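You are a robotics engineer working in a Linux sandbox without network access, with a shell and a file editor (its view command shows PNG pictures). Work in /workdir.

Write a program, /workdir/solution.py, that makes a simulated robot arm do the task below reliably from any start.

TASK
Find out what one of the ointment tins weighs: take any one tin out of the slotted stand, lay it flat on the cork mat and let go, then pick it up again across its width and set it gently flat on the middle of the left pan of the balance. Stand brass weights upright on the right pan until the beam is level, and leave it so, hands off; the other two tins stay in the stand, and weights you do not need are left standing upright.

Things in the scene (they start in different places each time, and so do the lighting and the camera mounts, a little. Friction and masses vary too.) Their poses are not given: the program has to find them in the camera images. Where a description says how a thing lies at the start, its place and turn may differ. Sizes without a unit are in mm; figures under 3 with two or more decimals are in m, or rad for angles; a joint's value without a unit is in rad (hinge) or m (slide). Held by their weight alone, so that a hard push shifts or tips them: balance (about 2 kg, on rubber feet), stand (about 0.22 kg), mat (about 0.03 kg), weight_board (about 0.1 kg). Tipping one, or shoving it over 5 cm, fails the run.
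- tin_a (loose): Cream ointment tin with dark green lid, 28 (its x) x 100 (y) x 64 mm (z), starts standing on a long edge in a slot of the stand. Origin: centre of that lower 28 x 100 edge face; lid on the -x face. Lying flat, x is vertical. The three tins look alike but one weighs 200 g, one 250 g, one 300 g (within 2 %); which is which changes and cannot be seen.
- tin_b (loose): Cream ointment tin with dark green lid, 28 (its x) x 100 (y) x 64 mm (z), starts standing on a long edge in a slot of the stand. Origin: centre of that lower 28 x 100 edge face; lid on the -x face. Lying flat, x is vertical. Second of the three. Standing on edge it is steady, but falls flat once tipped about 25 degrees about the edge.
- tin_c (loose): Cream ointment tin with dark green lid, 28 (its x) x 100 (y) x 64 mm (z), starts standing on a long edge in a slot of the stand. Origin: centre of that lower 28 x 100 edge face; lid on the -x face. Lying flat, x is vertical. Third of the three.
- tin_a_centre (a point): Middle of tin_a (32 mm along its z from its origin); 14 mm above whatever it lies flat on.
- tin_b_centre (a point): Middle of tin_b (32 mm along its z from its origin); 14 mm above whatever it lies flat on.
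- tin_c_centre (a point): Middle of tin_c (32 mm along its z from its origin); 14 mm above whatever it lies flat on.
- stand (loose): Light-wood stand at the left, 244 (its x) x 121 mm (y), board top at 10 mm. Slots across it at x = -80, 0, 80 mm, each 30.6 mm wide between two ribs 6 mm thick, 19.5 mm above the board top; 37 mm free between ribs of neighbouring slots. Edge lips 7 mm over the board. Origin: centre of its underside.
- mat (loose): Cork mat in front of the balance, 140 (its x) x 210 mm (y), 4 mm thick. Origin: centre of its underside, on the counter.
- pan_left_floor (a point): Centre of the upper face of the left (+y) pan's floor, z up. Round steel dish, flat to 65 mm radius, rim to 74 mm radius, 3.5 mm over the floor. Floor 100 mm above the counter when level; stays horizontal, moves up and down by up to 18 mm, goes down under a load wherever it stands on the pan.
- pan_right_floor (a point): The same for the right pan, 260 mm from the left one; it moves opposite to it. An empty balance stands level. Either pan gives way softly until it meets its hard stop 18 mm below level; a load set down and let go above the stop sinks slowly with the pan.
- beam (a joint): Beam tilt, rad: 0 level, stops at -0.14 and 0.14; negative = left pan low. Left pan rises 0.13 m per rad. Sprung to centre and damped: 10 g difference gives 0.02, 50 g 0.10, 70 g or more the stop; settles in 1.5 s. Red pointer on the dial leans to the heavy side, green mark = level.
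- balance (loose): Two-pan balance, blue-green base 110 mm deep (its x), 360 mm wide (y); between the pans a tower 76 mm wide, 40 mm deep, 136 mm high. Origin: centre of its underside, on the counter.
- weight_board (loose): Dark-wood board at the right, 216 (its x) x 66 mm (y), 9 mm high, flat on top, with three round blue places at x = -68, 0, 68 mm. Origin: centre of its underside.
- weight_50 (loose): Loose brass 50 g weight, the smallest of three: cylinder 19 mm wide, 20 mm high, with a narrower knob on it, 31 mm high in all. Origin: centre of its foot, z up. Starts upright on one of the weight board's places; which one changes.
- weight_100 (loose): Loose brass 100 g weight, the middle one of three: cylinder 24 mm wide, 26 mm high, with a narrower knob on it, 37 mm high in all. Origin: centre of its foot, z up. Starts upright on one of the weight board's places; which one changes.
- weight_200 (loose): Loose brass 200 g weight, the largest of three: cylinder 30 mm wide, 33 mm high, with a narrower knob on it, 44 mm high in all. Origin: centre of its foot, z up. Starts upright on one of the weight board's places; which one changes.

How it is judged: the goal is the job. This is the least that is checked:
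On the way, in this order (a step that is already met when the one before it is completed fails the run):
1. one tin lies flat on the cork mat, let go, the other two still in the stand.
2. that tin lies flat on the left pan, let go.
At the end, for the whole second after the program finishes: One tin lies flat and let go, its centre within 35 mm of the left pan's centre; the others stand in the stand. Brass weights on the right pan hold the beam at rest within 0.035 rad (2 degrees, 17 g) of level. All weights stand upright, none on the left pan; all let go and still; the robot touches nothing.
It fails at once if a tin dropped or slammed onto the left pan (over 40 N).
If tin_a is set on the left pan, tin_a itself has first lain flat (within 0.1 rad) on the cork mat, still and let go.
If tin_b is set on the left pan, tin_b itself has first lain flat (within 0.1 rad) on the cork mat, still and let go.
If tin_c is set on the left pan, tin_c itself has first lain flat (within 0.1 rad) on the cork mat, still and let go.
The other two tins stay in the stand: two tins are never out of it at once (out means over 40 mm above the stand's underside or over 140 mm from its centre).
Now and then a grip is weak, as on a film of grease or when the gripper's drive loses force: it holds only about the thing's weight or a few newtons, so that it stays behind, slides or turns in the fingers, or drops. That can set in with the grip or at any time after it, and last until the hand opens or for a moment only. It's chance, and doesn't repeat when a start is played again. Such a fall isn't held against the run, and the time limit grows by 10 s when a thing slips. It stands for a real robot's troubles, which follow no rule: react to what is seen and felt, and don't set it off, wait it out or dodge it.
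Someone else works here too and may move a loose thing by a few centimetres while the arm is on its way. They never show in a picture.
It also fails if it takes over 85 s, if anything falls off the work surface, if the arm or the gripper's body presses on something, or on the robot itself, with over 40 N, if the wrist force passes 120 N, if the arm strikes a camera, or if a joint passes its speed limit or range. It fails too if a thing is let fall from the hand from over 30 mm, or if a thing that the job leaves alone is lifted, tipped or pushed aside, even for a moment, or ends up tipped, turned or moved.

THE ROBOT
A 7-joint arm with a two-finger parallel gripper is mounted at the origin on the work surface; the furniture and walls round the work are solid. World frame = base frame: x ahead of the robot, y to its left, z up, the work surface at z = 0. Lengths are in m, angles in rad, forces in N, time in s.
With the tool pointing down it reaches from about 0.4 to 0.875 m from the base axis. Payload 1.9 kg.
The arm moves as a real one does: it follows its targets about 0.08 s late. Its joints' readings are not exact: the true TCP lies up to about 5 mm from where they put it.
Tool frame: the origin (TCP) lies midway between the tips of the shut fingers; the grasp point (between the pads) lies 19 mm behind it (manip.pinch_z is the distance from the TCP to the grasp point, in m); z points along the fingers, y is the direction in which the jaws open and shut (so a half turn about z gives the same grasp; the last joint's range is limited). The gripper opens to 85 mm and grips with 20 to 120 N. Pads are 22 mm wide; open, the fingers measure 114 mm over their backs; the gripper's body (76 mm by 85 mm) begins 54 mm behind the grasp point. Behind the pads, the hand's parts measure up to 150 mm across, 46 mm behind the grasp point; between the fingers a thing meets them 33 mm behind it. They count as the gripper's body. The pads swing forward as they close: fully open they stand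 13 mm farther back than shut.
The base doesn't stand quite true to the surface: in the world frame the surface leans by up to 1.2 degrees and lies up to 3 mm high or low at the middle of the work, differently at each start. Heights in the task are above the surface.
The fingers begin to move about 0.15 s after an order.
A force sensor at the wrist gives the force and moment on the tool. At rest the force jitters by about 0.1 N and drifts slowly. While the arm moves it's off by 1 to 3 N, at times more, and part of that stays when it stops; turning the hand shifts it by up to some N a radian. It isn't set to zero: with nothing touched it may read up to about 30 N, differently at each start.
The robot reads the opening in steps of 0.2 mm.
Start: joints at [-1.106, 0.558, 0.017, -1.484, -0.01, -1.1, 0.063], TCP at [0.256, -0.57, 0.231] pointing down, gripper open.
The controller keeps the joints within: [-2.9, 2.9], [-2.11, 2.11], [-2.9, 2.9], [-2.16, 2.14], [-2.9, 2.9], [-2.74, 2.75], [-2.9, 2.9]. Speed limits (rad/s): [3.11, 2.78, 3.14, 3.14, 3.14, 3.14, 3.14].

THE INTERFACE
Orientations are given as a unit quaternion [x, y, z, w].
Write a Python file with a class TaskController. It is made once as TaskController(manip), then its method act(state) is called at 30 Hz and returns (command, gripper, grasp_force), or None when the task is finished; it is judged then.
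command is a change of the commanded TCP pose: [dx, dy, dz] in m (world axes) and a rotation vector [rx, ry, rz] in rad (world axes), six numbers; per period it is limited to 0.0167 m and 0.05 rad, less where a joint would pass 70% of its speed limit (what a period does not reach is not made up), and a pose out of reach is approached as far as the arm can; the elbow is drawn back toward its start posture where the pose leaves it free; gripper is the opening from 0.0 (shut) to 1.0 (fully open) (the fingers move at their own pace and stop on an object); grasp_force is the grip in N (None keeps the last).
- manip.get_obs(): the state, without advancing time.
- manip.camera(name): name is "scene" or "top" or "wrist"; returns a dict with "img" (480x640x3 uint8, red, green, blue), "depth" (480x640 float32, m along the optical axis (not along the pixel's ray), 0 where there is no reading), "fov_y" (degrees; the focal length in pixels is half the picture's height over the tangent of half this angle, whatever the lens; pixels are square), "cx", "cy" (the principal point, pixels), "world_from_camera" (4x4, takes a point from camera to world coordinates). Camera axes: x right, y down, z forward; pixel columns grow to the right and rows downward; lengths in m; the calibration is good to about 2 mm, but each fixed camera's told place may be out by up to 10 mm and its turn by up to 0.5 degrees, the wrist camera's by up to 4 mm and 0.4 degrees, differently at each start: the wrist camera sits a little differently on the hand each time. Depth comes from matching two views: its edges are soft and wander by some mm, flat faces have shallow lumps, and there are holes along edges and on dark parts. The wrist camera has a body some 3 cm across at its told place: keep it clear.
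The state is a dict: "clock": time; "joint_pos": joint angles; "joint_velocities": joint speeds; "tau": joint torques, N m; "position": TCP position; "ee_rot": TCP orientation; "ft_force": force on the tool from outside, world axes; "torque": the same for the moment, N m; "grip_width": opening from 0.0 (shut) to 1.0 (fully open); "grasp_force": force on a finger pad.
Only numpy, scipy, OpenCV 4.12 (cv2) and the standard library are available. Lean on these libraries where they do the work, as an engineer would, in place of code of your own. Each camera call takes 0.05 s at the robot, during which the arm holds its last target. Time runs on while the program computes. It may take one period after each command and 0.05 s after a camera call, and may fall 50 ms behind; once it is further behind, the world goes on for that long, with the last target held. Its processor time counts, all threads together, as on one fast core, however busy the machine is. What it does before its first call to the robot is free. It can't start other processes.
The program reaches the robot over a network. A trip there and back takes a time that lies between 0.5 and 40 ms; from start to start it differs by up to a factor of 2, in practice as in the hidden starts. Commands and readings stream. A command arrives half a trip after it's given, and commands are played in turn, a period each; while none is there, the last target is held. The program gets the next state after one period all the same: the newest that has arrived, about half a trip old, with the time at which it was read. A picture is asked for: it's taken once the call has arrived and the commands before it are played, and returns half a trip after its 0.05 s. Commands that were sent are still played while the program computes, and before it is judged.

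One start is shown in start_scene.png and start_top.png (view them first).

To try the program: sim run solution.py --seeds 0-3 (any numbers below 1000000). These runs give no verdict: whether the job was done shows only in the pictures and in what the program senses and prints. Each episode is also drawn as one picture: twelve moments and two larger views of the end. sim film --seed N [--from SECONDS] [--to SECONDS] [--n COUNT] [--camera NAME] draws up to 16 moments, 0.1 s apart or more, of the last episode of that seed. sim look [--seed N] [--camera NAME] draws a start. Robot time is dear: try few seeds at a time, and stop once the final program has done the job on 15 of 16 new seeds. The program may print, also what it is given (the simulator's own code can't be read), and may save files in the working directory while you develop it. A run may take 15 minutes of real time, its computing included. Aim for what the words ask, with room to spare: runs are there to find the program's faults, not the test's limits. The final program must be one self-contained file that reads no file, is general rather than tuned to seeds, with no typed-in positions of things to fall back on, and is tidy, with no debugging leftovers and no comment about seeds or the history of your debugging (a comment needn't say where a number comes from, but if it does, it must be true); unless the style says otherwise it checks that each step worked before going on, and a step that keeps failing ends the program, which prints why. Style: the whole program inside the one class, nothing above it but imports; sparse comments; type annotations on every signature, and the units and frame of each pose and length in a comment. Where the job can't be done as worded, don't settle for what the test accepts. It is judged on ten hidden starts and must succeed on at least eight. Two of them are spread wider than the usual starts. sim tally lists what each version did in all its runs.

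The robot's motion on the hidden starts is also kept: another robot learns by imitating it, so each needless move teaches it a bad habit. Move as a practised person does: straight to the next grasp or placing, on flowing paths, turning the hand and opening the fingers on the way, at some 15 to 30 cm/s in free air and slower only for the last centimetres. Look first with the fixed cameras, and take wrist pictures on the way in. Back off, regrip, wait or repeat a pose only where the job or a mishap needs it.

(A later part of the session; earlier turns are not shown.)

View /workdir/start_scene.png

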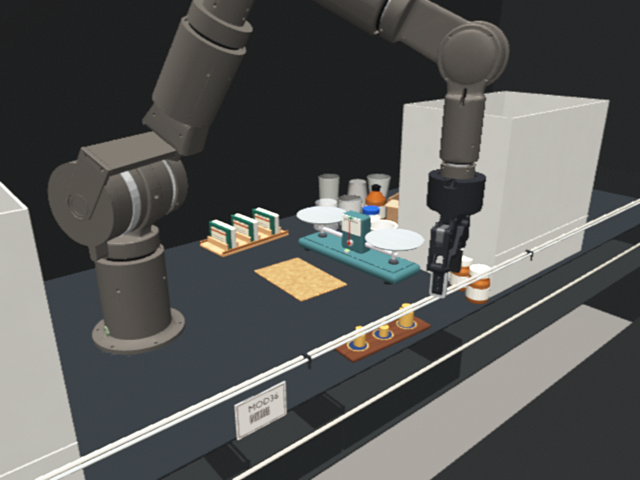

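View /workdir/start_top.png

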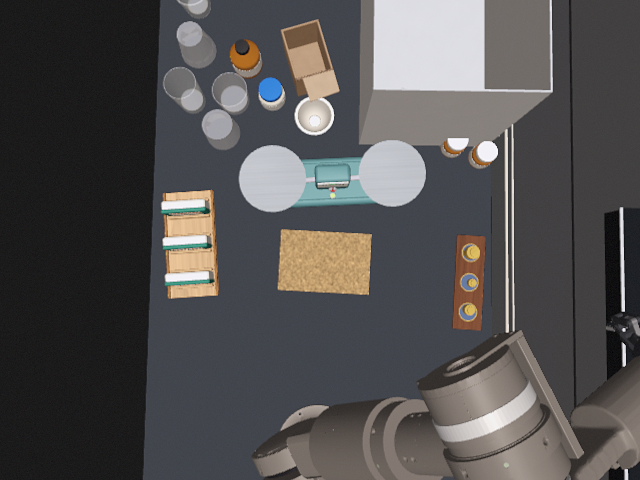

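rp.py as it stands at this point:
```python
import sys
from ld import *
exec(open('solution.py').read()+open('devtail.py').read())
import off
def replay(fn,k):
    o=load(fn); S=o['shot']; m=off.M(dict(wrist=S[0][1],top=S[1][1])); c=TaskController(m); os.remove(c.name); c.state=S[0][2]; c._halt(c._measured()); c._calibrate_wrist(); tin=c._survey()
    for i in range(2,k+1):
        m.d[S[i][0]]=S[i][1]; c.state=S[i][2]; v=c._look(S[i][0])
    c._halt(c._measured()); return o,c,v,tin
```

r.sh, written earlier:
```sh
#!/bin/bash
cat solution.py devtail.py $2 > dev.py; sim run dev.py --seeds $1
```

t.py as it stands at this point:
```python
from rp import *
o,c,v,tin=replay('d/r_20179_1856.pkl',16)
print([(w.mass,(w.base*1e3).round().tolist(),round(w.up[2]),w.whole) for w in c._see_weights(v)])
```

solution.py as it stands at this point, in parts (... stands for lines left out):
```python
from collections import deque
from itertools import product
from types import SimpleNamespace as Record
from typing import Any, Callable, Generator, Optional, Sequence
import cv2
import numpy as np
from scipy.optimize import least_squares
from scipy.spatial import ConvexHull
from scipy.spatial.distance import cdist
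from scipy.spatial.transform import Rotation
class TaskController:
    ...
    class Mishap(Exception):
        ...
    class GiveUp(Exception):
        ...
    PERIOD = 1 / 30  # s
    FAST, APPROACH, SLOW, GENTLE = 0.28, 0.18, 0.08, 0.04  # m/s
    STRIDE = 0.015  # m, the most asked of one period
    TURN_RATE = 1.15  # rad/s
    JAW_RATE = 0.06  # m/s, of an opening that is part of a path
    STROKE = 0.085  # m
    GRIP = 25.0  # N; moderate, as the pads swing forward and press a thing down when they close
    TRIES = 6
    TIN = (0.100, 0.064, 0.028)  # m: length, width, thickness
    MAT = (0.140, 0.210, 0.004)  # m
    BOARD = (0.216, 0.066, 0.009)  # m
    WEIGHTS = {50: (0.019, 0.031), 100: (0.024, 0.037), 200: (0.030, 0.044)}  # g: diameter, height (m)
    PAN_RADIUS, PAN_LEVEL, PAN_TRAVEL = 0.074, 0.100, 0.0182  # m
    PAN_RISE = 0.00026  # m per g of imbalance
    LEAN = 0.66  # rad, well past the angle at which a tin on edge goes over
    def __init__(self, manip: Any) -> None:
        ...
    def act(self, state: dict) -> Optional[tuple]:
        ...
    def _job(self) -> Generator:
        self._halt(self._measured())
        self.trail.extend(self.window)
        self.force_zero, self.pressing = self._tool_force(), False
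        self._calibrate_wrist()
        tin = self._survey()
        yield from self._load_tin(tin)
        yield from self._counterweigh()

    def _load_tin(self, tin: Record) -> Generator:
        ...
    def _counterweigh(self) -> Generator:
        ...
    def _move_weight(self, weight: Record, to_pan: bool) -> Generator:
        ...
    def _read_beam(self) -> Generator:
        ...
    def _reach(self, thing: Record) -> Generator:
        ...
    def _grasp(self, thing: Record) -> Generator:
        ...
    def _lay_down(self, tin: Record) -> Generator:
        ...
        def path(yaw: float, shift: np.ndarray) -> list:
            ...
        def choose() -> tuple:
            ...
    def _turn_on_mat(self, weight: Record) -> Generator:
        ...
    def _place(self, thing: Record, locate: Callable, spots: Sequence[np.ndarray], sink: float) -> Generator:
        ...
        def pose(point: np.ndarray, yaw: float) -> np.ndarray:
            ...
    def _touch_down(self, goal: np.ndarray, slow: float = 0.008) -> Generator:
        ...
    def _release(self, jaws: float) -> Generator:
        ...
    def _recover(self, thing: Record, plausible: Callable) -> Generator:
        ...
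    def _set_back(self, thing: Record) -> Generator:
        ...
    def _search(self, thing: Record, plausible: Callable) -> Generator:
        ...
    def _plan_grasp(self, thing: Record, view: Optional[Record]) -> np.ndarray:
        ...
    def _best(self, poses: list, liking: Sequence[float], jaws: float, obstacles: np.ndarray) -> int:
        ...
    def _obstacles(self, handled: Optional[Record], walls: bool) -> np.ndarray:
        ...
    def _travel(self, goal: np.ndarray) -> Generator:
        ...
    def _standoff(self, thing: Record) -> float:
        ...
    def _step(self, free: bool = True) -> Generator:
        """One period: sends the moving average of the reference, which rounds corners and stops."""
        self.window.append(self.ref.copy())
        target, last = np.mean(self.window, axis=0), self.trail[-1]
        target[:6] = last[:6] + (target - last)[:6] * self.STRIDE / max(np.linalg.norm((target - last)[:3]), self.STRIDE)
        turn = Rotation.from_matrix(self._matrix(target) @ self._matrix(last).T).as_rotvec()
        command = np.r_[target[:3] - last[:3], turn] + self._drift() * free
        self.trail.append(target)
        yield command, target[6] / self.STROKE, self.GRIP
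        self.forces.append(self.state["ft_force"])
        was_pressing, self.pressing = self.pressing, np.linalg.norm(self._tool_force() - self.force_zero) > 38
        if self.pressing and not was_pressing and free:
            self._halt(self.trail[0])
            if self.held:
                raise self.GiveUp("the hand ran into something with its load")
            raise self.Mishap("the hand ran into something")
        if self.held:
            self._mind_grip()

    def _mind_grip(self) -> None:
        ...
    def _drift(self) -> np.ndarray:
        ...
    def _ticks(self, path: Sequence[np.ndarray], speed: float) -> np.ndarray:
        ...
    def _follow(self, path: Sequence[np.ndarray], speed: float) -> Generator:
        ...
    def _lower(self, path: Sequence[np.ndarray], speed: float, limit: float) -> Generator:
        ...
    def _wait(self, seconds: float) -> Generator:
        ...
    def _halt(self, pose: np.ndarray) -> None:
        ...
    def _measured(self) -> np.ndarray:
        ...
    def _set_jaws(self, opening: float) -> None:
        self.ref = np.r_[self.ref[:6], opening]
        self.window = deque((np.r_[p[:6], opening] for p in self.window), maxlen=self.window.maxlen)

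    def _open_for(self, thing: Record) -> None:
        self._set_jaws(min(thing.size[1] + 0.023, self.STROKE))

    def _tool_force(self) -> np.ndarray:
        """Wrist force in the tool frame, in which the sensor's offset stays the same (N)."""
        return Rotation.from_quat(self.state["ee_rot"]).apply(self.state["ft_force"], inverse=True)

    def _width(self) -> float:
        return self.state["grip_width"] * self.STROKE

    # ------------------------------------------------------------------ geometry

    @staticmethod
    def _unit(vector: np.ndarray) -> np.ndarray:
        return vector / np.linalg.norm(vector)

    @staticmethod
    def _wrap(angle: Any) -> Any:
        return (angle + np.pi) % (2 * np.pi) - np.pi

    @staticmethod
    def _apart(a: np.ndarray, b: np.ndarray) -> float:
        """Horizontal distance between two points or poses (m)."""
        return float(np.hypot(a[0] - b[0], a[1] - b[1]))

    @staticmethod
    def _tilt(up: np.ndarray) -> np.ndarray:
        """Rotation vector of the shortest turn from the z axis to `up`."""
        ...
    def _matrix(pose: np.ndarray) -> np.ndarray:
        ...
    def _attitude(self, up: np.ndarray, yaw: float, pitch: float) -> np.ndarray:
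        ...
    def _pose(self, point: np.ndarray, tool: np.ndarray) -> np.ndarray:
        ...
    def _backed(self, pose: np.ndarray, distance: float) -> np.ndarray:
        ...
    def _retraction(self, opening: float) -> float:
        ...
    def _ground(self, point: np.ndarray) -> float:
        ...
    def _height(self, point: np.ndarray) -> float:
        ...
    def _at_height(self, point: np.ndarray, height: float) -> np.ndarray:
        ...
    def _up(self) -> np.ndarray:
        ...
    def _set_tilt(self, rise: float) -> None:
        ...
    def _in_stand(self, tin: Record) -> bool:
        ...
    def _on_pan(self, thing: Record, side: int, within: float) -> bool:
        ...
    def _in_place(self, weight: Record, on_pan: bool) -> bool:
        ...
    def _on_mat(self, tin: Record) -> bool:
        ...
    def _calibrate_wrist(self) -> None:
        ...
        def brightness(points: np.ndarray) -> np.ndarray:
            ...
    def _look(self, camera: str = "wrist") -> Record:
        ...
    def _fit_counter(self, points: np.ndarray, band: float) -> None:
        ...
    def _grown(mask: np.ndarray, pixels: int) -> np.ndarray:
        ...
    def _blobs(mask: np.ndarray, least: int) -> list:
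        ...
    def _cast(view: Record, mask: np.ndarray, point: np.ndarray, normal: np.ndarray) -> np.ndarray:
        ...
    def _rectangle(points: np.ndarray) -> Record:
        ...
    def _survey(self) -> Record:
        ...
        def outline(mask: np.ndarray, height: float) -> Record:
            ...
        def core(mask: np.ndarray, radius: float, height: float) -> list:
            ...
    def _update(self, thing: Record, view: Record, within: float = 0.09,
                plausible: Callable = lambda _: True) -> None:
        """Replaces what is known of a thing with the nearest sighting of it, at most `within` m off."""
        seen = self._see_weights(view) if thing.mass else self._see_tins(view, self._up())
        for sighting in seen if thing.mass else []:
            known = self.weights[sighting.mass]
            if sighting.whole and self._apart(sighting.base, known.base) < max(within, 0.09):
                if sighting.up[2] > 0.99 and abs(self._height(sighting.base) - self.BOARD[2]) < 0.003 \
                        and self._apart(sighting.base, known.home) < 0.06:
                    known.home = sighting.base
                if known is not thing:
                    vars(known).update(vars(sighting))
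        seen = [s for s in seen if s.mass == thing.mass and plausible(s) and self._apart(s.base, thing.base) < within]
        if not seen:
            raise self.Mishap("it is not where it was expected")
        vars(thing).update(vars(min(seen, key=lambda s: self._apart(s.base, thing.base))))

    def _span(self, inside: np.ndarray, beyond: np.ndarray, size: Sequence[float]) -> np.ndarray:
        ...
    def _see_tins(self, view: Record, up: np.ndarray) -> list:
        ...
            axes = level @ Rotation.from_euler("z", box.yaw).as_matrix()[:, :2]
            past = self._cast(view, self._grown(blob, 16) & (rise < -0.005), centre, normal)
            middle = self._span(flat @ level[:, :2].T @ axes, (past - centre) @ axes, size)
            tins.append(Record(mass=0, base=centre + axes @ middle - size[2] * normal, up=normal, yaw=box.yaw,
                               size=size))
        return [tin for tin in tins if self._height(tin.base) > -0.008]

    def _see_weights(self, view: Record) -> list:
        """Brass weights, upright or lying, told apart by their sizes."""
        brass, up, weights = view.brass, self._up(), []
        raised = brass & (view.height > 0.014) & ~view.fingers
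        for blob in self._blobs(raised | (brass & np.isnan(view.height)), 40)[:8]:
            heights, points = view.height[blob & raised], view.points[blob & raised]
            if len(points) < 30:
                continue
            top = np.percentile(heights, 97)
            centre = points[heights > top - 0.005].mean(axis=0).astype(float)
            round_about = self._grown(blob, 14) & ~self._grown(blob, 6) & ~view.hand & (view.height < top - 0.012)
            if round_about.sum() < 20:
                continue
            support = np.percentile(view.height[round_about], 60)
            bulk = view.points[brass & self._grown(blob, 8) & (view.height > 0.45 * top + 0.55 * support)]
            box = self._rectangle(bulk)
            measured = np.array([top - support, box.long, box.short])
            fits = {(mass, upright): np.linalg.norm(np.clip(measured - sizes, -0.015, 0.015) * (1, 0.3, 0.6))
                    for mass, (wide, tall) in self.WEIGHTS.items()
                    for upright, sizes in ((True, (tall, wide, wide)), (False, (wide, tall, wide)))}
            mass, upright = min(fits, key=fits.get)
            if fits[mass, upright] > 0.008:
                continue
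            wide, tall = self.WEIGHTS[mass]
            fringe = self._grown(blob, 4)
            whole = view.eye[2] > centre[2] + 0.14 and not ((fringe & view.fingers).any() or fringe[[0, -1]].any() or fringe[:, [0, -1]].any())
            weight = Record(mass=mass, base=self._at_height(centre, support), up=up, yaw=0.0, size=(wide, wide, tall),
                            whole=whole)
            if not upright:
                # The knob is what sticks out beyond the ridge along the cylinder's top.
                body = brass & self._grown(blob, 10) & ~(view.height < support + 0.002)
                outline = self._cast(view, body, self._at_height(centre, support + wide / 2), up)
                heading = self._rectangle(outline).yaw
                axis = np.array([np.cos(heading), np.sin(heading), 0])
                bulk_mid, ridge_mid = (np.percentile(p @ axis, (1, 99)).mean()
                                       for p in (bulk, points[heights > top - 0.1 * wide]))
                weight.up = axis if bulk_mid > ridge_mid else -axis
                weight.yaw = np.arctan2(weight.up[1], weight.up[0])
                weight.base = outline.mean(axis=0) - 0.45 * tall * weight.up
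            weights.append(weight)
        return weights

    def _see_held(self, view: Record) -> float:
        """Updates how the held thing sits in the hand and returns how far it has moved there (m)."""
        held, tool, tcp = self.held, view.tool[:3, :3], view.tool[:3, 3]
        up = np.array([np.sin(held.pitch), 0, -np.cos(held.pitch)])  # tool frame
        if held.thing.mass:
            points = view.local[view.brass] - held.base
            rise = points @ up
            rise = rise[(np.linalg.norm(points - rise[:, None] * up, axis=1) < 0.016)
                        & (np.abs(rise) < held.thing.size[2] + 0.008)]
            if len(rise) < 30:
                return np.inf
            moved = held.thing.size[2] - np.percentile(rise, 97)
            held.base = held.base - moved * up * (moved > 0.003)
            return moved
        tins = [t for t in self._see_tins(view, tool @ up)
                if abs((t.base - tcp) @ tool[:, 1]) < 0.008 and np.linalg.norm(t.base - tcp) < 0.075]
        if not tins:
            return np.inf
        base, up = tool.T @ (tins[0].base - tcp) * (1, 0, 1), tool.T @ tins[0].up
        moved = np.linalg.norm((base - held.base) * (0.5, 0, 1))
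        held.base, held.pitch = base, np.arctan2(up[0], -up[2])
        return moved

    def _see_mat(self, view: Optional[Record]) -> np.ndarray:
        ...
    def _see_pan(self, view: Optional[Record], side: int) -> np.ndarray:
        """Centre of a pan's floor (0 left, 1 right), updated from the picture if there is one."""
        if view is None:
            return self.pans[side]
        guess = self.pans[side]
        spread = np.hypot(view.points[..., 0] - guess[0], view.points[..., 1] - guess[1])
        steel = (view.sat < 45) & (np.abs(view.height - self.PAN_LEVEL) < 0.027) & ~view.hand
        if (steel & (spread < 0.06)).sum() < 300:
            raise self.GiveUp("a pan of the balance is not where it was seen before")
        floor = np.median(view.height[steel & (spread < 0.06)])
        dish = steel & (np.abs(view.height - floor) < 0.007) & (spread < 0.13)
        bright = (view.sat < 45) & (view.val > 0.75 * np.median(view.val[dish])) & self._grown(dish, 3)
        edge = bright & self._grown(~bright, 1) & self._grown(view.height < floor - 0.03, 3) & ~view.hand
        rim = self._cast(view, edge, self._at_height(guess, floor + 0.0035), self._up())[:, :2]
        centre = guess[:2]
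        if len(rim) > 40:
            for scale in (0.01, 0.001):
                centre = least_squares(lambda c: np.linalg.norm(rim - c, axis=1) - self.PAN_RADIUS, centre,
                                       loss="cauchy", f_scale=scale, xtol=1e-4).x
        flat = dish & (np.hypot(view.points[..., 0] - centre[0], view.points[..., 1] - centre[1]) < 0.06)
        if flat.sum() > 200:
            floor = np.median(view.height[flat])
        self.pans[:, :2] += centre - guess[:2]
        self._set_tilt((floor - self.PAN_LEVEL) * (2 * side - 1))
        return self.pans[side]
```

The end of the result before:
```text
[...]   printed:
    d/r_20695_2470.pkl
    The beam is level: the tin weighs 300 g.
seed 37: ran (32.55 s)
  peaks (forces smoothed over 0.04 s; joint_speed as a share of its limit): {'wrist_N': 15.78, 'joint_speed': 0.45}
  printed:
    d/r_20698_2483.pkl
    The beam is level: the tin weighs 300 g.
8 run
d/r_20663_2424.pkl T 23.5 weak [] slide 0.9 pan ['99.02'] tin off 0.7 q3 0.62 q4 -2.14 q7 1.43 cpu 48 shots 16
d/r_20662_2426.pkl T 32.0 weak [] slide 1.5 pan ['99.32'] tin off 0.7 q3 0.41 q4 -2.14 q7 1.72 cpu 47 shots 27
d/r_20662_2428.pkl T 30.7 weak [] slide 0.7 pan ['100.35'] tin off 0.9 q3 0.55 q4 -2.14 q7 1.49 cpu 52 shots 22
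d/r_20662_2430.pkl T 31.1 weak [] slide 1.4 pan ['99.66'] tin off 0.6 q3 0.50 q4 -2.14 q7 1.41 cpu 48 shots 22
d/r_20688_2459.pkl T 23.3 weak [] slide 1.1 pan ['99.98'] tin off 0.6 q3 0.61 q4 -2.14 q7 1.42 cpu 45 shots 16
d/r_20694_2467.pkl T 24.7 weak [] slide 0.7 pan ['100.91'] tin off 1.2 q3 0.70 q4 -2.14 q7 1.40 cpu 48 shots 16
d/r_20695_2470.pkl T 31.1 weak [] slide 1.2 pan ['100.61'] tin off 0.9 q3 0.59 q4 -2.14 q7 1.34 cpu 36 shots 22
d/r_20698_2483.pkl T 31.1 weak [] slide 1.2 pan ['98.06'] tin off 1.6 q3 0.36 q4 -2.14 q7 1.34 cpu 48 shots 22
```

```bash
cd /workdir; cat > t.py <<'E'
from rp import *
o=load('d/r_20662_2426.pkl')
for e in o['ev']: print(e[0][:150])
L=o['log']; Ft=np.array([Rotation.from_quat(l[0]['ee_rot']).apply(l[0]['ft_force'],inverse=True) for l in L])
for i in range(0,len(L),20): print('%.1f'%L[i][0]['clock'],L[i][0]['ft_force'],Ft[i],Ft[i]-Ft[0],np.degrees(L[i][1][5]).round())
sheet(o,range(len(o['shot'])-10,len(o['shot'])),5,.6)
o,c,v,tin=replay('d/r_20179_1856.pkl',16)
raised=v.brass&(v.height>.014)&~v.fingers
for b in c._blobs(raised|(v.brass&np.isnan(v.height)),40):
    top=np.percentile(v.height[b&raised],97); ra=c._grown(b,14)&~c._grown(b,6)&~v.hand&(v.height<top-.012); sup=np.percentile(v.height[ra],60) if ra.any() else 0; bulk=v.points[v.brass&c._grown(b,8)&(v.height>.45*top+.55*sup)]
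    r=c._rectangle(bulk); print(b.sum(),top*1e3,ra.sum(),sup*1e3,r.long,r.short)
E
python3 t.py
```

View /workdir/o.png

```text
0.00 #0 eye [-0.2 -3.5  4. ]
0.00 #1 mat [433.9  86.2   8.6] pans [ 629.3  134.8  105.   614.6 -128.3  103. ] tin [305.5 325.2  16.4] {50: array([ 447., -292.,   11.]), 100: array
0.00 #1 plan [305.5 324.9  50.1] [-5.3  0.6 84.3]
3.62 #2 see 0 [289.3 324.2  12.6] h 9.4 yaw 84.8 tilt 0.0 (0.1, 0.028, 0.064) tcp [306.3 265.2 184.8]
3.62 #2 plan [289.5 323.6  46.3] [-4.9  0.9 84.8]
3.73 #3 see 0 [289.2 321.4  12.5] h 9.5 yaw 85.0 tilt 0.0 (0.1, 0.028, 0.064) tcp [303.2 293.1 182.7]
3.73 #3 plan [289.4 320.9  46.1] [-4.9  0.9 85. ]
3.96 #4 see 0 [289.4 323.7  12.5] h 9.5 yaw 85.0 tilt 0.0 (0.1, 0.028, 0.064) tcp [306.8 300.3 181.5]
3.96 #4 plan [289.6 323.2  46.2] [-4.9  0.9 85. ]
3.96 #5 see 0 [289.2 321.4  12.5] h 9.4 yaw 83.9 tilt 0.0 (0.1, 0.028, 0.064) tcp [306.8 300.3 181.5]
3.96 #5 plan [289.4 320.9  46.2] [-4.9  0.9 83.9]
4.79 #6 see 0 [288.8 325.   12.4] h 9.5 yaw 84.8 tilt 0.0 (0.1, 0.028, 0.064) tcp [290.1 331.7 136.2]
5.84 #6 lowered False err [-0.2 -0.7  0.8] dF [ 0.4  0.7 -0.2] att [-4.9  0.9 83.9]
6.84 #7 held moved 1.5 [ 3.7  0.  34.2] pitch -5.7 w 27.5 f 24.8
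8.22 #8 held moved 0.0 [ 3.7  0.  34.1] pitch -5.7 w 27.5 f 24.9
8.22 #8 mat [424.9  80.    3.6]
9.34 #8 lowered False err [0.9 0.7 1.7] dF [-1.4 -1.2  4.1] att [36.3 13.3 13.2]
10.51 #8 plan [424.3  79.8   4.7] [-0.6  5.5 11.3]
11.38 #8 plan [424.3  79.8   4.7] [-0.6  5.5 11.3]
11.38 #9 see 0 [427.2  82.9   4.5] h 4.3 yaw 10.3 tilt 0.0 (0.1, 0.064, 0.028) tcp [428.7  82.7  57.4]
11.38 #9 plan [426.6  82.8   5.6] [-0.7  5.7 10.4]
12.46 #9 lowered False err [ 0.2 -0.4  0.8] dF [-1.   0.5  0.2] att [-0.7  5.7 10.4]
13.46 #10 held moved 0.5 [-0.2  0.   1.3] pitch -5.7 w 63.1 f 28.2
14.65 #11 pan 0 [599.4 103.1  99.4] h 100.86
14.65 #11 held moved 0.1 [-0.2  0.   1.3] pitch -5.7 w 63.1 f 28.2
16.17 #11 lowered False err [ 0.2 -0.   0.9] dF [ 0.4 -0.2 -0.6] att [-0.7  5.8 10.4]
16.87 #12 see 0 [600.1 103.3  81.4] h 82.7 yaw 10.7 tilt 0.0 (0.1, 0.064, 0.028) tcp [599.1 102.3 121. ]
16.87 #12 plan [ 513.1 -276.5   15.8] [   0.4    0.  -111.2]
18.82 #13 see 200 [ 505.7 -283.5    6.7] h 8.9 yaw 0.0 tilt 0.0 (0.03, 0.03, 0.044) tcp [ 524.4 -224.4  151.5]
18.82 #13 plan [ 505.8 -283.5   11.6] [   0.1    0.4 -111.2]
19.37 #14 see 200 [ 505.  -283.5    6.7] h 9.0 yaw 0.0 tilt 0.0 (0.03, 0.03, 0.044) tcp [ 511.2 -287.6  115.7]
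20.52 #14 lowered False err [-0.2  0.1  0.5] dF [ 0.4 -0.1 -2.1] att [   0.1    0.4 -111.2]
21.52 #15 held moved -1.0 [0.1 0.  4.3] pitch -0.0 w 29.0 f 27.0
22.60 #16 pan 1 [ 587.6 -155.7  116.5] h 119.00
22.60 #16 held moved -1.0 [0.1 0.  4.3] pitch -0.0 w 29.0 f 27.1
23.52 #16 lowered False err [1.3 1.3 1.5] dF [-0.4 -0.3  2.3] att [   0.2    0.5 -111.2]
24.22 #17 see 200 [ 569.5 -131.2  116.8] h 119.0 yaw 0.0 tilt 0.0 (0.03, 0.03, 0.044) tcp [ 564.5 -130.2  145.5]
24.22 #17 pan 1 [ 588.  -155.8  116.4] h 118.93
24.61 #18 pan 1 [ 588.  -155.9  116.3] h 118.91
24.61 #18 plan [ 570.7 -275.4   12.9] [ 11.5  -0.2 -93.3]
25.36 #19 see 100 [ 570. -276.    6.] h 8.9 yaw 0.0 tilt 0.0 (0.024, 0.024, 0.037) tcp [ 569.4 -243.4  168.7]
25.36 #19 plan [ 570.1 -275.9   12.6] [ 11.5  -0.3 -93.2]
25.91 #20 see 100 [ 569.4 -275.7    6. ] h 8.9 yaw 0.0 tilt 0.0 (0.024, 0.024, 0.037) tcp [ 572.6 -301.5  107.6]
26.96 #20 lowered False err [-0.2  0.1  0.5] dF [-0.4  0.8 -0.7] att [ 11.5  -0.3 -93.2]
27.96 #21 held moved -0.2 [2.1 0.  6.6] pitch -11.5 w 22.9 f 25.6
28.94 #22 pan 1 [ 586.7 -155.9  116.3] h 118.98
28.94 #22 held moved -0.2 [2.1 0.  6.6] pitch -11.5 w 22.9 f 25.6
30.23 #22 lowered False err [ 0.2 -0.1  1. ] dF [-0.1  0.   0.3] att [ 11.6  -0.3 -93.3]
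31.24 #24 see 100 [ 565.7 -180.8   96.7] h 99.2 yaw 0.0 tilt 0.0 (0.024, 0.024, 0.037) tcp [ 564.6 -190.2  182.6]
31.63 #25 pan 1 [ 587.2 -156.    96.6] h 99.23
32.02 #26 pan 1 [ 587.2 -156.    96.6] h 99.32
0.0 [-2.  18.8  5.3] [-18.   -5.9  -5.3] [0. 0. 0.] -66.0
0.8 [ 0.6 16.2  5.4] [-11.4 -11.5  -5.6] [ 6.6 -5.6 -0.2] -40.0
1.5 [-0.1 16.6  5.2] [ -4.2 -15.9  -5.7] [ 13.7 -10.   -0.4] -7.0
2.1 [ 0.9 14.9  5.3] [  4.5 -14.   -5.9] [22.5 -8.1 -0.6] 19.0
2.8 [ 0.5 16.   5.4] [  9.7 -12.4  -6.3] [27.7 -6.5 -1. ] 42.0
3.5 [ 1.3 18.9  6.1] [17.2 -6.7 -7.4] [35.2 -0.8 -2.1] 73.0
4.5 [ 4.  15.   5.5] [15.   0.7 -6.9] [32.9  6.6 -1.6] 82.0
5.2 [ 3.6 17.4  5. ] [17.2  1.8 -6.4] [35.2  7.7 -1.1] 84.0
5.9 [ 3.3 17.1  5.8] [16.7  1.4 -7.3] [34.7  7.2 -2. ] 84.0
6.6 [ 5.2 16.5  1.8] [16.7  3.4 -3.3] [34.7  9.3  2. ] 84.0
7.3 [ 2.1 16.   2.7] [16.  -1.7 -2.8] [34.   4.2  2.5] 69.0
8.0 [ 2.8 12.7  2. ] [10.2 -7.9  2.3] [28.2 -2.   7.6] 32.0
8.7 [ 0.8 12.3  0.7] [ 3.9 -9.8  6.4] [21.8 -3.9 11.7] 13.0
9.4 [ 0.5 11.2  7.3] [  2.8 -13.1   0.8] [20.7 -7.2  6.1] 13.0
10.1 [ 0.8 13.4  1.8] [  4.  -11.3   6.3] [22.  -5.5 11.6] 13.0
10.7 [ 1.7 13.2  2.5] [  4.7 -11.6   5.1] [22.7 -5.7 10.4] 13.0
11.5 [ 0.4 16.3  5.1] [  3.2 -16.   -5.2] [ 21.1 -10.1   0.1] 11.0
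12.2 [ 0.8 16.2  5.6] [  3.1 -15.8  -5.9] [21.1 -9.9 -0.6] 10.0
12.8 [-0.1 15.7 17.1] [  1.  -15.6 -17.2] [ 19.   -9.7 -11.9] 10.0
13.6 [ 0.4 15.6  2.7] [  2.9 -15.3  -2.9] [20.9 -9.4  2.4] 10.0
14.2 [ 0.3 15.2  1.9] [  2.8 -15.   -2.1] [20.8 -9.1  3.2] 10.0
15.0 [ 1.7 16.5  2.9] [  4.3 -15.9  -3.2] [ 22.3 -10.1   2.1] 10.0
15.7 [ 0.6 14.7  3. ] [  3.  -14.4  -3.2] [21.  -8.5  2.1] 10.0
16.3 [ 0.7 15.7  2.9] [  3.2 -15.3  -3.2] [21.1 -9.5  2.1] 10.0
17.1 [-0.  15.7  4.7] [  2.2 -15.5  -4.8] [20.2 -9.6  0.5] 7.0
17.8 [-0.9 14.4  5.9] [ -7.3 -12.4  -6. ] [10.7 -6.5 -0.7] -35.0
18.4 [ 0.7 21.5  4.5] [-19.8  -8.4  -4.6] [-1.8 -2.5  0.7] -79.0
19.2 [-2.8 22.2  6. ] [-20.1   9.8  -5.9] [-2.1 15.7 -0.6] -111.0
19.9 [-1.4 21.   5.5] [-19.1   9.   -5.5] [-1.1 14.9 -0.2] -111.0
20.6 [ 0.2 20.9  4.9] [-19.5   7.4  -4.8] [-1.5 13.3  0.5] -111.0
21.2 [ 0.5 21.6  2.5] [-20.3   7.4  -2.5] [-2.3 13.3  2.8] -111.0
22.0 [ 0.3 19.8  4.3] [-18.5   7.1  -4.1] [-0.5 13.   1.2] -111.0
22.8 [-0.1 21.9  3.1] [-20.3   8.2  -3. ] [-2.3 14.1  2.3] -111.0
23.4 [-0.1 20.9  5.3] [-19.4   7.7  -5.2] [-1.5 13.5  0.1] -111.0
24.1 [ 1.2 21.1  3.4] [-20.1   6.6  -3.3] [-2.1 12.5  2. ] -111.0
24.9 [ 0.1 23.6  7.1] [-22.3   8.1  -6.9] [-4.3 14.  -1.5] -107.0
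25.7 [-0.3 17.2  6.2] [-17.9   1.6  -3.1] [0.  7.5 2.2] -93.0
26.4 [-2.2 19.5  5.6] [-20.1   3.4  -1.6] [-2.1  9.2  3.7] -93.0
27.1 [-1.2 19.3  5.8] [-20.    2.3  -1.8] [-2.   8.2  3.5] -93.0
27.8 [-1.3 19.9  3.2] [-20.1   2.5   0.9] [-2.1  8.3  6.2] -93.0
28.5 [-0.2 19.3  5.2] [-19.9   1.5  -1.3] [-1.9  7.4  4. ] -93.0
29.3 [-1.3 19.4  4.9] [-19.9   2.5  -1. ] [-1.9  8.4  4.3] -93.0
29.9 [-1.5 19.6  5. ] [-20.1   2.7  -1. ] [-2.1  8.5  4.3] -93.0
30.6 [-1.1 19.2  5.6] [-19.8   2.2  -1.7] [-1.9  8.1  3.6] -93.0
31.4 [-1.4 19.1  5.5] [-19.7   2.6  -1.6] [-1.7  8.5  3.7] -93.0
d/r_20746_2567.pkl
3082 52.468136 776 0.15614903 0.04330658167600632 0.03267563134431839
1808 45.473576 1223 8.86025 0.028081100434064865 0.021954253315925598
1054 39.682007 882 8.946689 0.02234659343957901 0.018171485513448715
```

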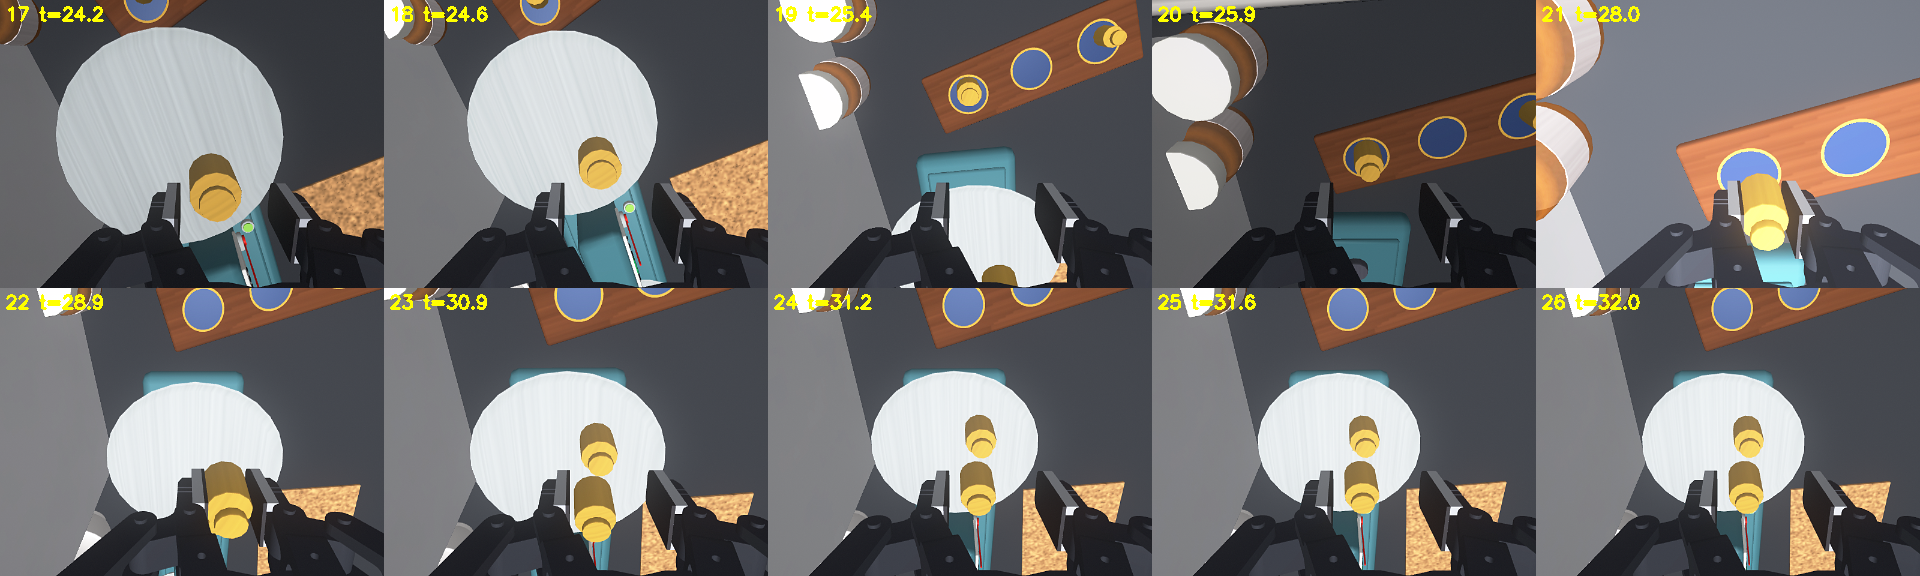

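```bash
cd /workdir; python3 - <<'E'
exec(open('ed.py').read())
rep('''        was_pressing, self.pressing = self.pressing, np.linalg.norm(self._tool_force() - self.force_zero) > 38
        if self.pressing and not was_pressing and free:
''','''        load = self.forces[-1] - self.force_zero
        was_pressing, self.pressing = self.pressing, np.linalg.norm(load) > 35
        self.force_zero = self.force_zero + 0.02 * np.clip(load, -3, 3)
        if self.pressing and not was_pressing and free:
''')
rep('self._tool_force(), False','np.array(self.state["ft_force"]), False')
block("    def _tool_force","    def _width","")
block("    def _see_weights","    def _see_held",'''    def _see_weights(self, view: Record) -> list:
        """Brass weights, upright or lying, told apart by their sizes."""
        raised = view.brass & (view.height > 0.014) & ~view.fingers
        blobs, weights = [b & raised for b in self._blobs(raised | (view.brass & np.isnan(view.height)), 40)[:8]], []
        for blob in blobs:
            if blob.sum() < 30:
                continue
            top = np.percentile(view.height[blob], 97)
            centre = view.points[blob & (view.height > top - 0.005)].mean(axis=0).astype(float)
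            spread = self._spread(view, centre)
            if (blob & (spread > 0.032)).sum() > 150 and len(blobs) < 10:
                blobs.append(blob & (spread > 0.032))  # two weights overlap in the picture
            weight = self._name_weight(view, blob & (spread < 0.028), centre, spread)
            if weight:
                weights.append(weight)
        return weights

    def _name_weight(self, view: Record, blob: np.ndarray, centre: np.ndarray, spread: np.ndarray) -> Optional[Record]:
        """The weight, if any, that a patch of brass with its top at `centre` is."""
        if blob.sum() < 30:
            return None
        top, up = np.percentile(view.height[blob], 97), self._up()
        below = (spread > 0.016) & (spread < 0.032) & (view.height < top - 0.012) & ~self._grown(blob, 3) & ~view.fingers
        if below.sum() < 20:
            return None
        support = np.median(view.height[below])
        bulk = view.points[view.brass & self._grown(blob, 8) & (spread < 0.032)
                           & (view.height > 0.45 * top + 0.55 * support)]
        box = self._rectangle(bulk)
        measured = np.array([top - support, box.long, box.short])
        fits = {(mass, upright): np.linalg.norm(np.clip(measured - sizes, -0.015, 0.015) * (1, 0.3, 0.6))
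                for mass, (wide, tall) in self.WEIGHTS.items()
                for upright, sizes in ((True, (tall, wide, wide)), (False, (wide, tall, wide)))}
        mass, upright = min(fits, key=fits.get)
        if fits[mass, upright] > 0.007:
            return None
        wide, tall = self.WEIGHTS[mass]
        fringe = self._grown(blob, 4)
        cut = (fringe & view.fingers).any() or fringe[[0, -1]].any() or fringe[:, [0, -1]].any()
        weight = Record(mass=mass, base=self._at_height(centre, support), up=up, yaw=0.0, size=(wide, wide, tall),
                        clearly=view.eye[2] > centre[2] + 0.14 and not cut)
        if not upright:
            # The knob is what sticks out beyond the ridge along the cylinder's top.
            body = view.brass & self._grown(blob, 10) & ~(view.height < support + 0.002)
            outline = self._cast(view, body, self._at_height(centre, support + wide / 2), up)
            heading = self._rectangle(outline).yaw
            axis = np.array([np.cos(heading), np.sin(heading), 0])
            ridge = view.points[blob & (view.height > top - 0.1 * wide)]
            bulk_mid, ridge_mid = (np.percentile(p @ axis, (1, 99)).mean() for p in (bulk, ridge))
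            weight.up = axis if bulk_mid > ridge_mid else -axis
            weight.yaw = np.arctan2(weight.up[1], weight.up[0])
            weight.base = outline.mean(axis=0) - 0.45 * tall * weight.up
        return weight

''')
rep("sighting.whole","sighting.clearly")
rep('''    @staticmethod
    def _rectangle''','''    @staticmethod
    def _spread(view: Record, point: np.ndarray) -> np.ndarray:
        """Each pixel's horizontal distance from a point (m)."""
        return np.hypot(view.points[..., 0] - float(point[0]), view.points[..., 1] - float(point[1]))

    @staticmethod
    def _rectangle''')
rep("np.hypot(view.points[..., 0] - guess[0], view.points[..., 1] - guess[1])","self._spread(view, guess)")
rep("(np.hypot(view.points[..., 0] - centre[0], view.points[..., 1] - centre[1]) < 0.06)","(self._spread(view, centre) < 0.06)")
save()
E
cat > reg.py <<'E'
from rp import *
import glob,re,builtins
tot=miss=0
for f in sorted(glob.glob('d/r_*.pkl')):
    if not os.path.exists(f+'.5'): continue
    o=load(f); S=o['shot']; pr=builtins.print; builtins.print=lambda *a,**k:0
    m=off.M(dict(wrist=S[0][1],top=S[1][1])); c=TaskController(m); os.remove(c.name); c.state=S[0][2]; c._halt(c._measured()); c._calibrate_wrist(); c._survey(); builtins.print=pr
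    want={}
    for e in o['ev']:
        g=re.search(r'#(\d+) see (\d+) \[(.*?)\].*tilt (\S+)',e[0])
        if g and int(g[2]): want[int(g[1])]=(int(g[2]),np.array(g[3].split(),float)/1e3,float(g[4])<45)
    want.update({'d/r_20662_2426.pkl':{23:(100,np.array([.5657,-.1808,.097]),True)},'d/r_20179_1856.pkl':{16:(200,np.array([.5116,-.2738,.01]),True)}}.get(f,{}))
    staged=any('MODE' in e[0] for e in o['ev'])
    for i in range(2,len(S)):
        m.d['wrist']=S[i][1]; c.state=S[i][2]; v=c._look(); W=c._see_weights(v); d=[(w.mass,(w.base*1e3).round().tolist(),round(w.up[2]),bool(w.clearly)) for w in W]
        cl=[w for w in W if w.clearly]
        if len({w.mass for w in cl})<len(cl) or (not staged and any(w.up[2]<.5 for w in cl)): print('ODD',f,i,d)
        if i in want:
            tot+=1; k,p,u=want[i]
            mine=[w for w in W if w.mass==k and c._apart(w.base,p)<.09]
            if len(mine)!=1 or np.linalg.norm(mine[0].base-p)>.003 or (mine[0].up[2]>.5)!=u: miss+=1; print('MISS',f,i,k,p*1e3,d)
print(tot,miss)
E
python3 reg.py; rm -f d/r_*.pkl.tmp
```

```text
ODD d/r_20179_1856.pkl 4 [(50, [406.0, 323.0, 11.0], 0, True), (50, [431.0, 323.0, 11.0], 0, True), (100, [464.0, 267.0, 11.0], 1, False), (50, [466.0, 311.0, 11.0], 1, True)]
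ODD d/r_20179_1856.pkl 5 [(50, [381.0, 284.0, 21.0], 0, True), (50, [420.0, 257.0, 21.0], 0, True), (50, [497.0, 223.0, 1.0], 1, False)]
ODD d/r_20179_1857.pkl 3 [(50, [513.0, 345.0, 12.0], 0, True), (50, [422.0, 300.0, 13.0], 1, True), (200, [498.0, 276.0, 28.0], 0, True)]
ODD d/r_20298_1978.pkl 3 [(50, [485.0, 332.0, 9.0], 0, True), (50, [504.0, 326.0, -0.0], 1, True), (200, [457.0, 287.0, 9.0], 1, False)]
ODD d/r_20298_1978.pkl 4 [(200, [469.0, 284.0, 10.0], 1, False), (50, [433.0, 333.0, 9.0], 0, True), (100, [499.0, 327.0, -0.0], 1, False), (50, [469.0, 249.0, 13.0], 1, False)]
ODD d/r_20298_1978.pkl 5 [(200, [486.0, 232.0, 31.0], 0, True), (50, [420.0, 296.0, 17.0], 0, True)]
ODD d/r_20298_1982.pkl 3 [(50, [441.0, 333.0, 9.0], 0, True)]
ODD d/r_20298_1982.pkl 4 [(50, [417.0, 331.0, 9.0], 0, True), (50, [430.0, 278.0, 9.0], 1, False), (50, [414.0, 323.0, 19.0], 0, True)]
ODD d/r_20298_1982.pkl 5 [(50, [451.0, 229.0, 9.0], 0, True)]
ODD d/r_20298_1982.pkl 6 [(50, [418.0, 225.0, 9.0], 0, True), (50, [358.0, 225.0, 0.0], 1, False), (50, [394.0, 227.0, -0.0], 1, False), (50, [447.0, 232.0, 9.0], 0, False)]
ODD d/r_20298_1982.pkl 8 [(50, [532.0, 237.0, 8.0], 0, True)]
ODD d/r_20298_1982.pkl 9 [(50, [523.0, 235.0, 8.0], 0, True), (100, [493.0, 230.0, 20.0], 0, False)]
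ODD d/r_20298_1983.pkl 3 [(50, [441.0, 288.0, 16.0], 0, False), (200, [356.0, 275.0, 4.0], 1, False), (50, [423.0, 322.0, 6.0], 0, True), (50, [424.0, 238.0, 7.0], 1, False)]
ODD d/r_20298_1983.pkl 4 [(50, [434.0, 321.0, 5.0], 0, True), (50, [476.0, 314.0, -3.0], 1, True), (50, [438.0, 261.0, 16.0], 0, True), (50, [444.0, 231.0, 16.0], 0, False), (50, [428.0, 314.0, 16.0], 0, True)]
ODD d/r_20302_2011.pkl 3 [(50, [458.0, 331.0, 19.0], 0, True), (50, [471.0, 360.0, 9.0], 0, True), (50, [374.0, 296.0, 8.0], 1, False)]
ODD d/r_20302_2011.pkl 4 [(50, [494.0, 354.0, -0.0], 1, False), (100, [367.0, 294.0, 20.0], 0, False), (50, [431.0, 363.0, 8.0], 0, True)]
ODD d/r_20302_2011.pkl 8 [(50, [531.0, 254.0, 11.0], 0, True)]
ODD d/r_20302_2011.pkl 9 [(50, [524.0, 253.0, 12.0], 0, True), (50, [535.0, 257.0, 4.0], 1, True), (100, [477.0, 281.0, 24.0], 0, False)]
ODD d/r_20326_2041.pkl 2 [(50, [499.0, 260.0, 21.0], 0, True)]
ODD d/r_20326_2041.pkl 3 [(50, [477.0, 353.0, 11.0], 0, True), (100, [490.0, 261.0, 23.0], 0, False)]
ODD d/r_20326_2041.pkl 4 [(50, [484.0, 354.0, 10.0], 0, True), (100, [496.0, 266.0, 23.0], 0, False)]
ODD d/r_20326_2041.pkl 9 [(100, [512.0, 234.0, 2.0], 1, False), (50, [602.0, 256.0, 13.0], 0, True)]
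ODD d/r_20328_2049.pkl 3 [(50, [399.0, 252.0, 22.0], 0, True)]
ODD d/r_20328_2049.pkl 4 [(50, [447.0, 346.0, 13.0], 0, True), (100, [480.0, 295.0, 13.0], 1, False), (50, [492.0, 256.0, 22.0], 0, False)]
ODD d/r_20662_2426.pkl 3 [(50, [357.0, 365.0, 13.0], 0, True)]
ODD d/r_20662_2426.pkl 6 [(50, [331.0, 367.0, 12.0], 0, True), (50, [274.0, 322.0, 13.0], 1, False), (50, [333.0, 304.0, 12.0], 1, False)]
ODD d/r_20662_2426.pkl 7 [(50, [316.0, 370.0, 13.0], 0, True), (50, [388.0, 358.0, 3.0], 1, False), (100, [349.0, 314.0, 13.0], 1, False), (50, [276.0, 379.0, 22.0], 0, True)]
ODD d/r_20662_2426.pkl 8 [(50, [380.0, 261.0, 11.0], 0, True)]
MISS d/r_20662_2426.pkl 14 200 [ 505.  -283.5    6.7] [(200, [505.0, -284.0, 7.0], 1, True), (200, [562.0, -283.0, 6.0], 1, False), (50, [435.0, -306.0, 7.0], 1, True)]
ODD d/r_20662_2428.pkl 3 [(50, [459.0, 318.0, 9.0], 0, True), (200, [391.0, 268.0, 10.0], 1, False)]
ODD d/r_20662_2428.pkl 4 [(50, [438.0, 321.0, 9.0], 0, True), (50, [508.0, 311.0, -1.0], 1, True)]
ODD d/r_20662_2428.pkl 9 [(50, [592.0, 307.0, 16.0], 0, True)]
ODD d/r_20662_2430.pkl 3 [(50, [470.0, 316.0, 16.0], 0, True), (50, [372.0, 321.0, 14.0], 0, True), (100, [349.0, 259.0, 12.0], 1, False)]
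ODD d/r_20662_2430.pkl 4 [(50, [424.0, 318.0, 15.0], 0, True), (50, [456.0, 317.0, 16.0], 0, True), (50, [336.0, 321.0, 14.0], 0, True), (50, [370.0, 322.0, 14.0], 0, True)]
ODD d/r_20662_2430.pkl 5 [(50, [356.0, 250.0, 19.0], 0, True), (50, [383.0, 282.0, 20.0], 0, True)]
ODD d/r_20662_2430.pkl 8 [(50, [552.0, 263.0, 24.0], 0, True)]
ODD d/r_20663_2424.pkl 2 [(200, [560.0, 228.0, 30.0], 0, True)]
ODD d/r_20663_2424.pkl 3 [(200, [544.0, 221.0, 29.0], 0, True), (50, [469.0, 306.0, 15.0], 0, True)]
ODD d/r_20663_2424.pkl 4 [(50, [421.0, 302.0, 15.0], 0, True), (200, [464.0, 248.0, 21.0], 1, False)]
ODD d/r_20688_2459.pkl 3 [(50, [449.0, 315.0, 35.0], 1, True), (50, [423.0, 347.0, 3.0], 0, True)]
ODD d/r_20688_2459.pkl 4 [(50, [404.0, 346.0, 3.0], 0, True)]
ODD d/r_20694_2467.pkl 3 [(50, [463.0, 359.0, 11.0], 0, True), (100, [378.0, 257.0, 23.0], 0, True)]
ODD d/r_20694_2467.pkl 4 [(50, [448.0, 359.0, 11.0], 0, True), (100, [455.0, 305.0, 12.0], 1, False)]
ODD d/r_20695_2470.pkl 3 [(50, [492.0, 341.0, 10.0], 0, True), (50, [402.0, 280.0, 74.0], 1, False)]
ODD d/r_20695_2470.pkl 4 [(50, [470.0, 339.0, 10.0], 0, True), (100, [401.0, 325.0, 23.0], 0, False), (50, [497.0, 253.0, 19.0], 0, False)]
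ODD d/r_20695_2470.pkl 5 [(50, [562.0, 300.0, 19.0], 0, True)]
ODD d/r_20695_2470.pkl 8 [(50, [531.0, 246.0, 9.0], 0, True)]
ODD d/r_20695_2470.pkl 9 [(50, [552.0, 245.0, 9.0], 0, True), (50, [549.0, 252.0, 9.0], 1, False), (200, [515.0, 248.0, 16.0], 0, False)]
ODD d/r_20698_2483.pkl 3 [(50, [508.0, 368.0, 4.0], 0, True)]
ODD d/r_20698_2483.pkl 4 [(50, [454.0, 372.0, 4.0], 0, True)]
104 1
```

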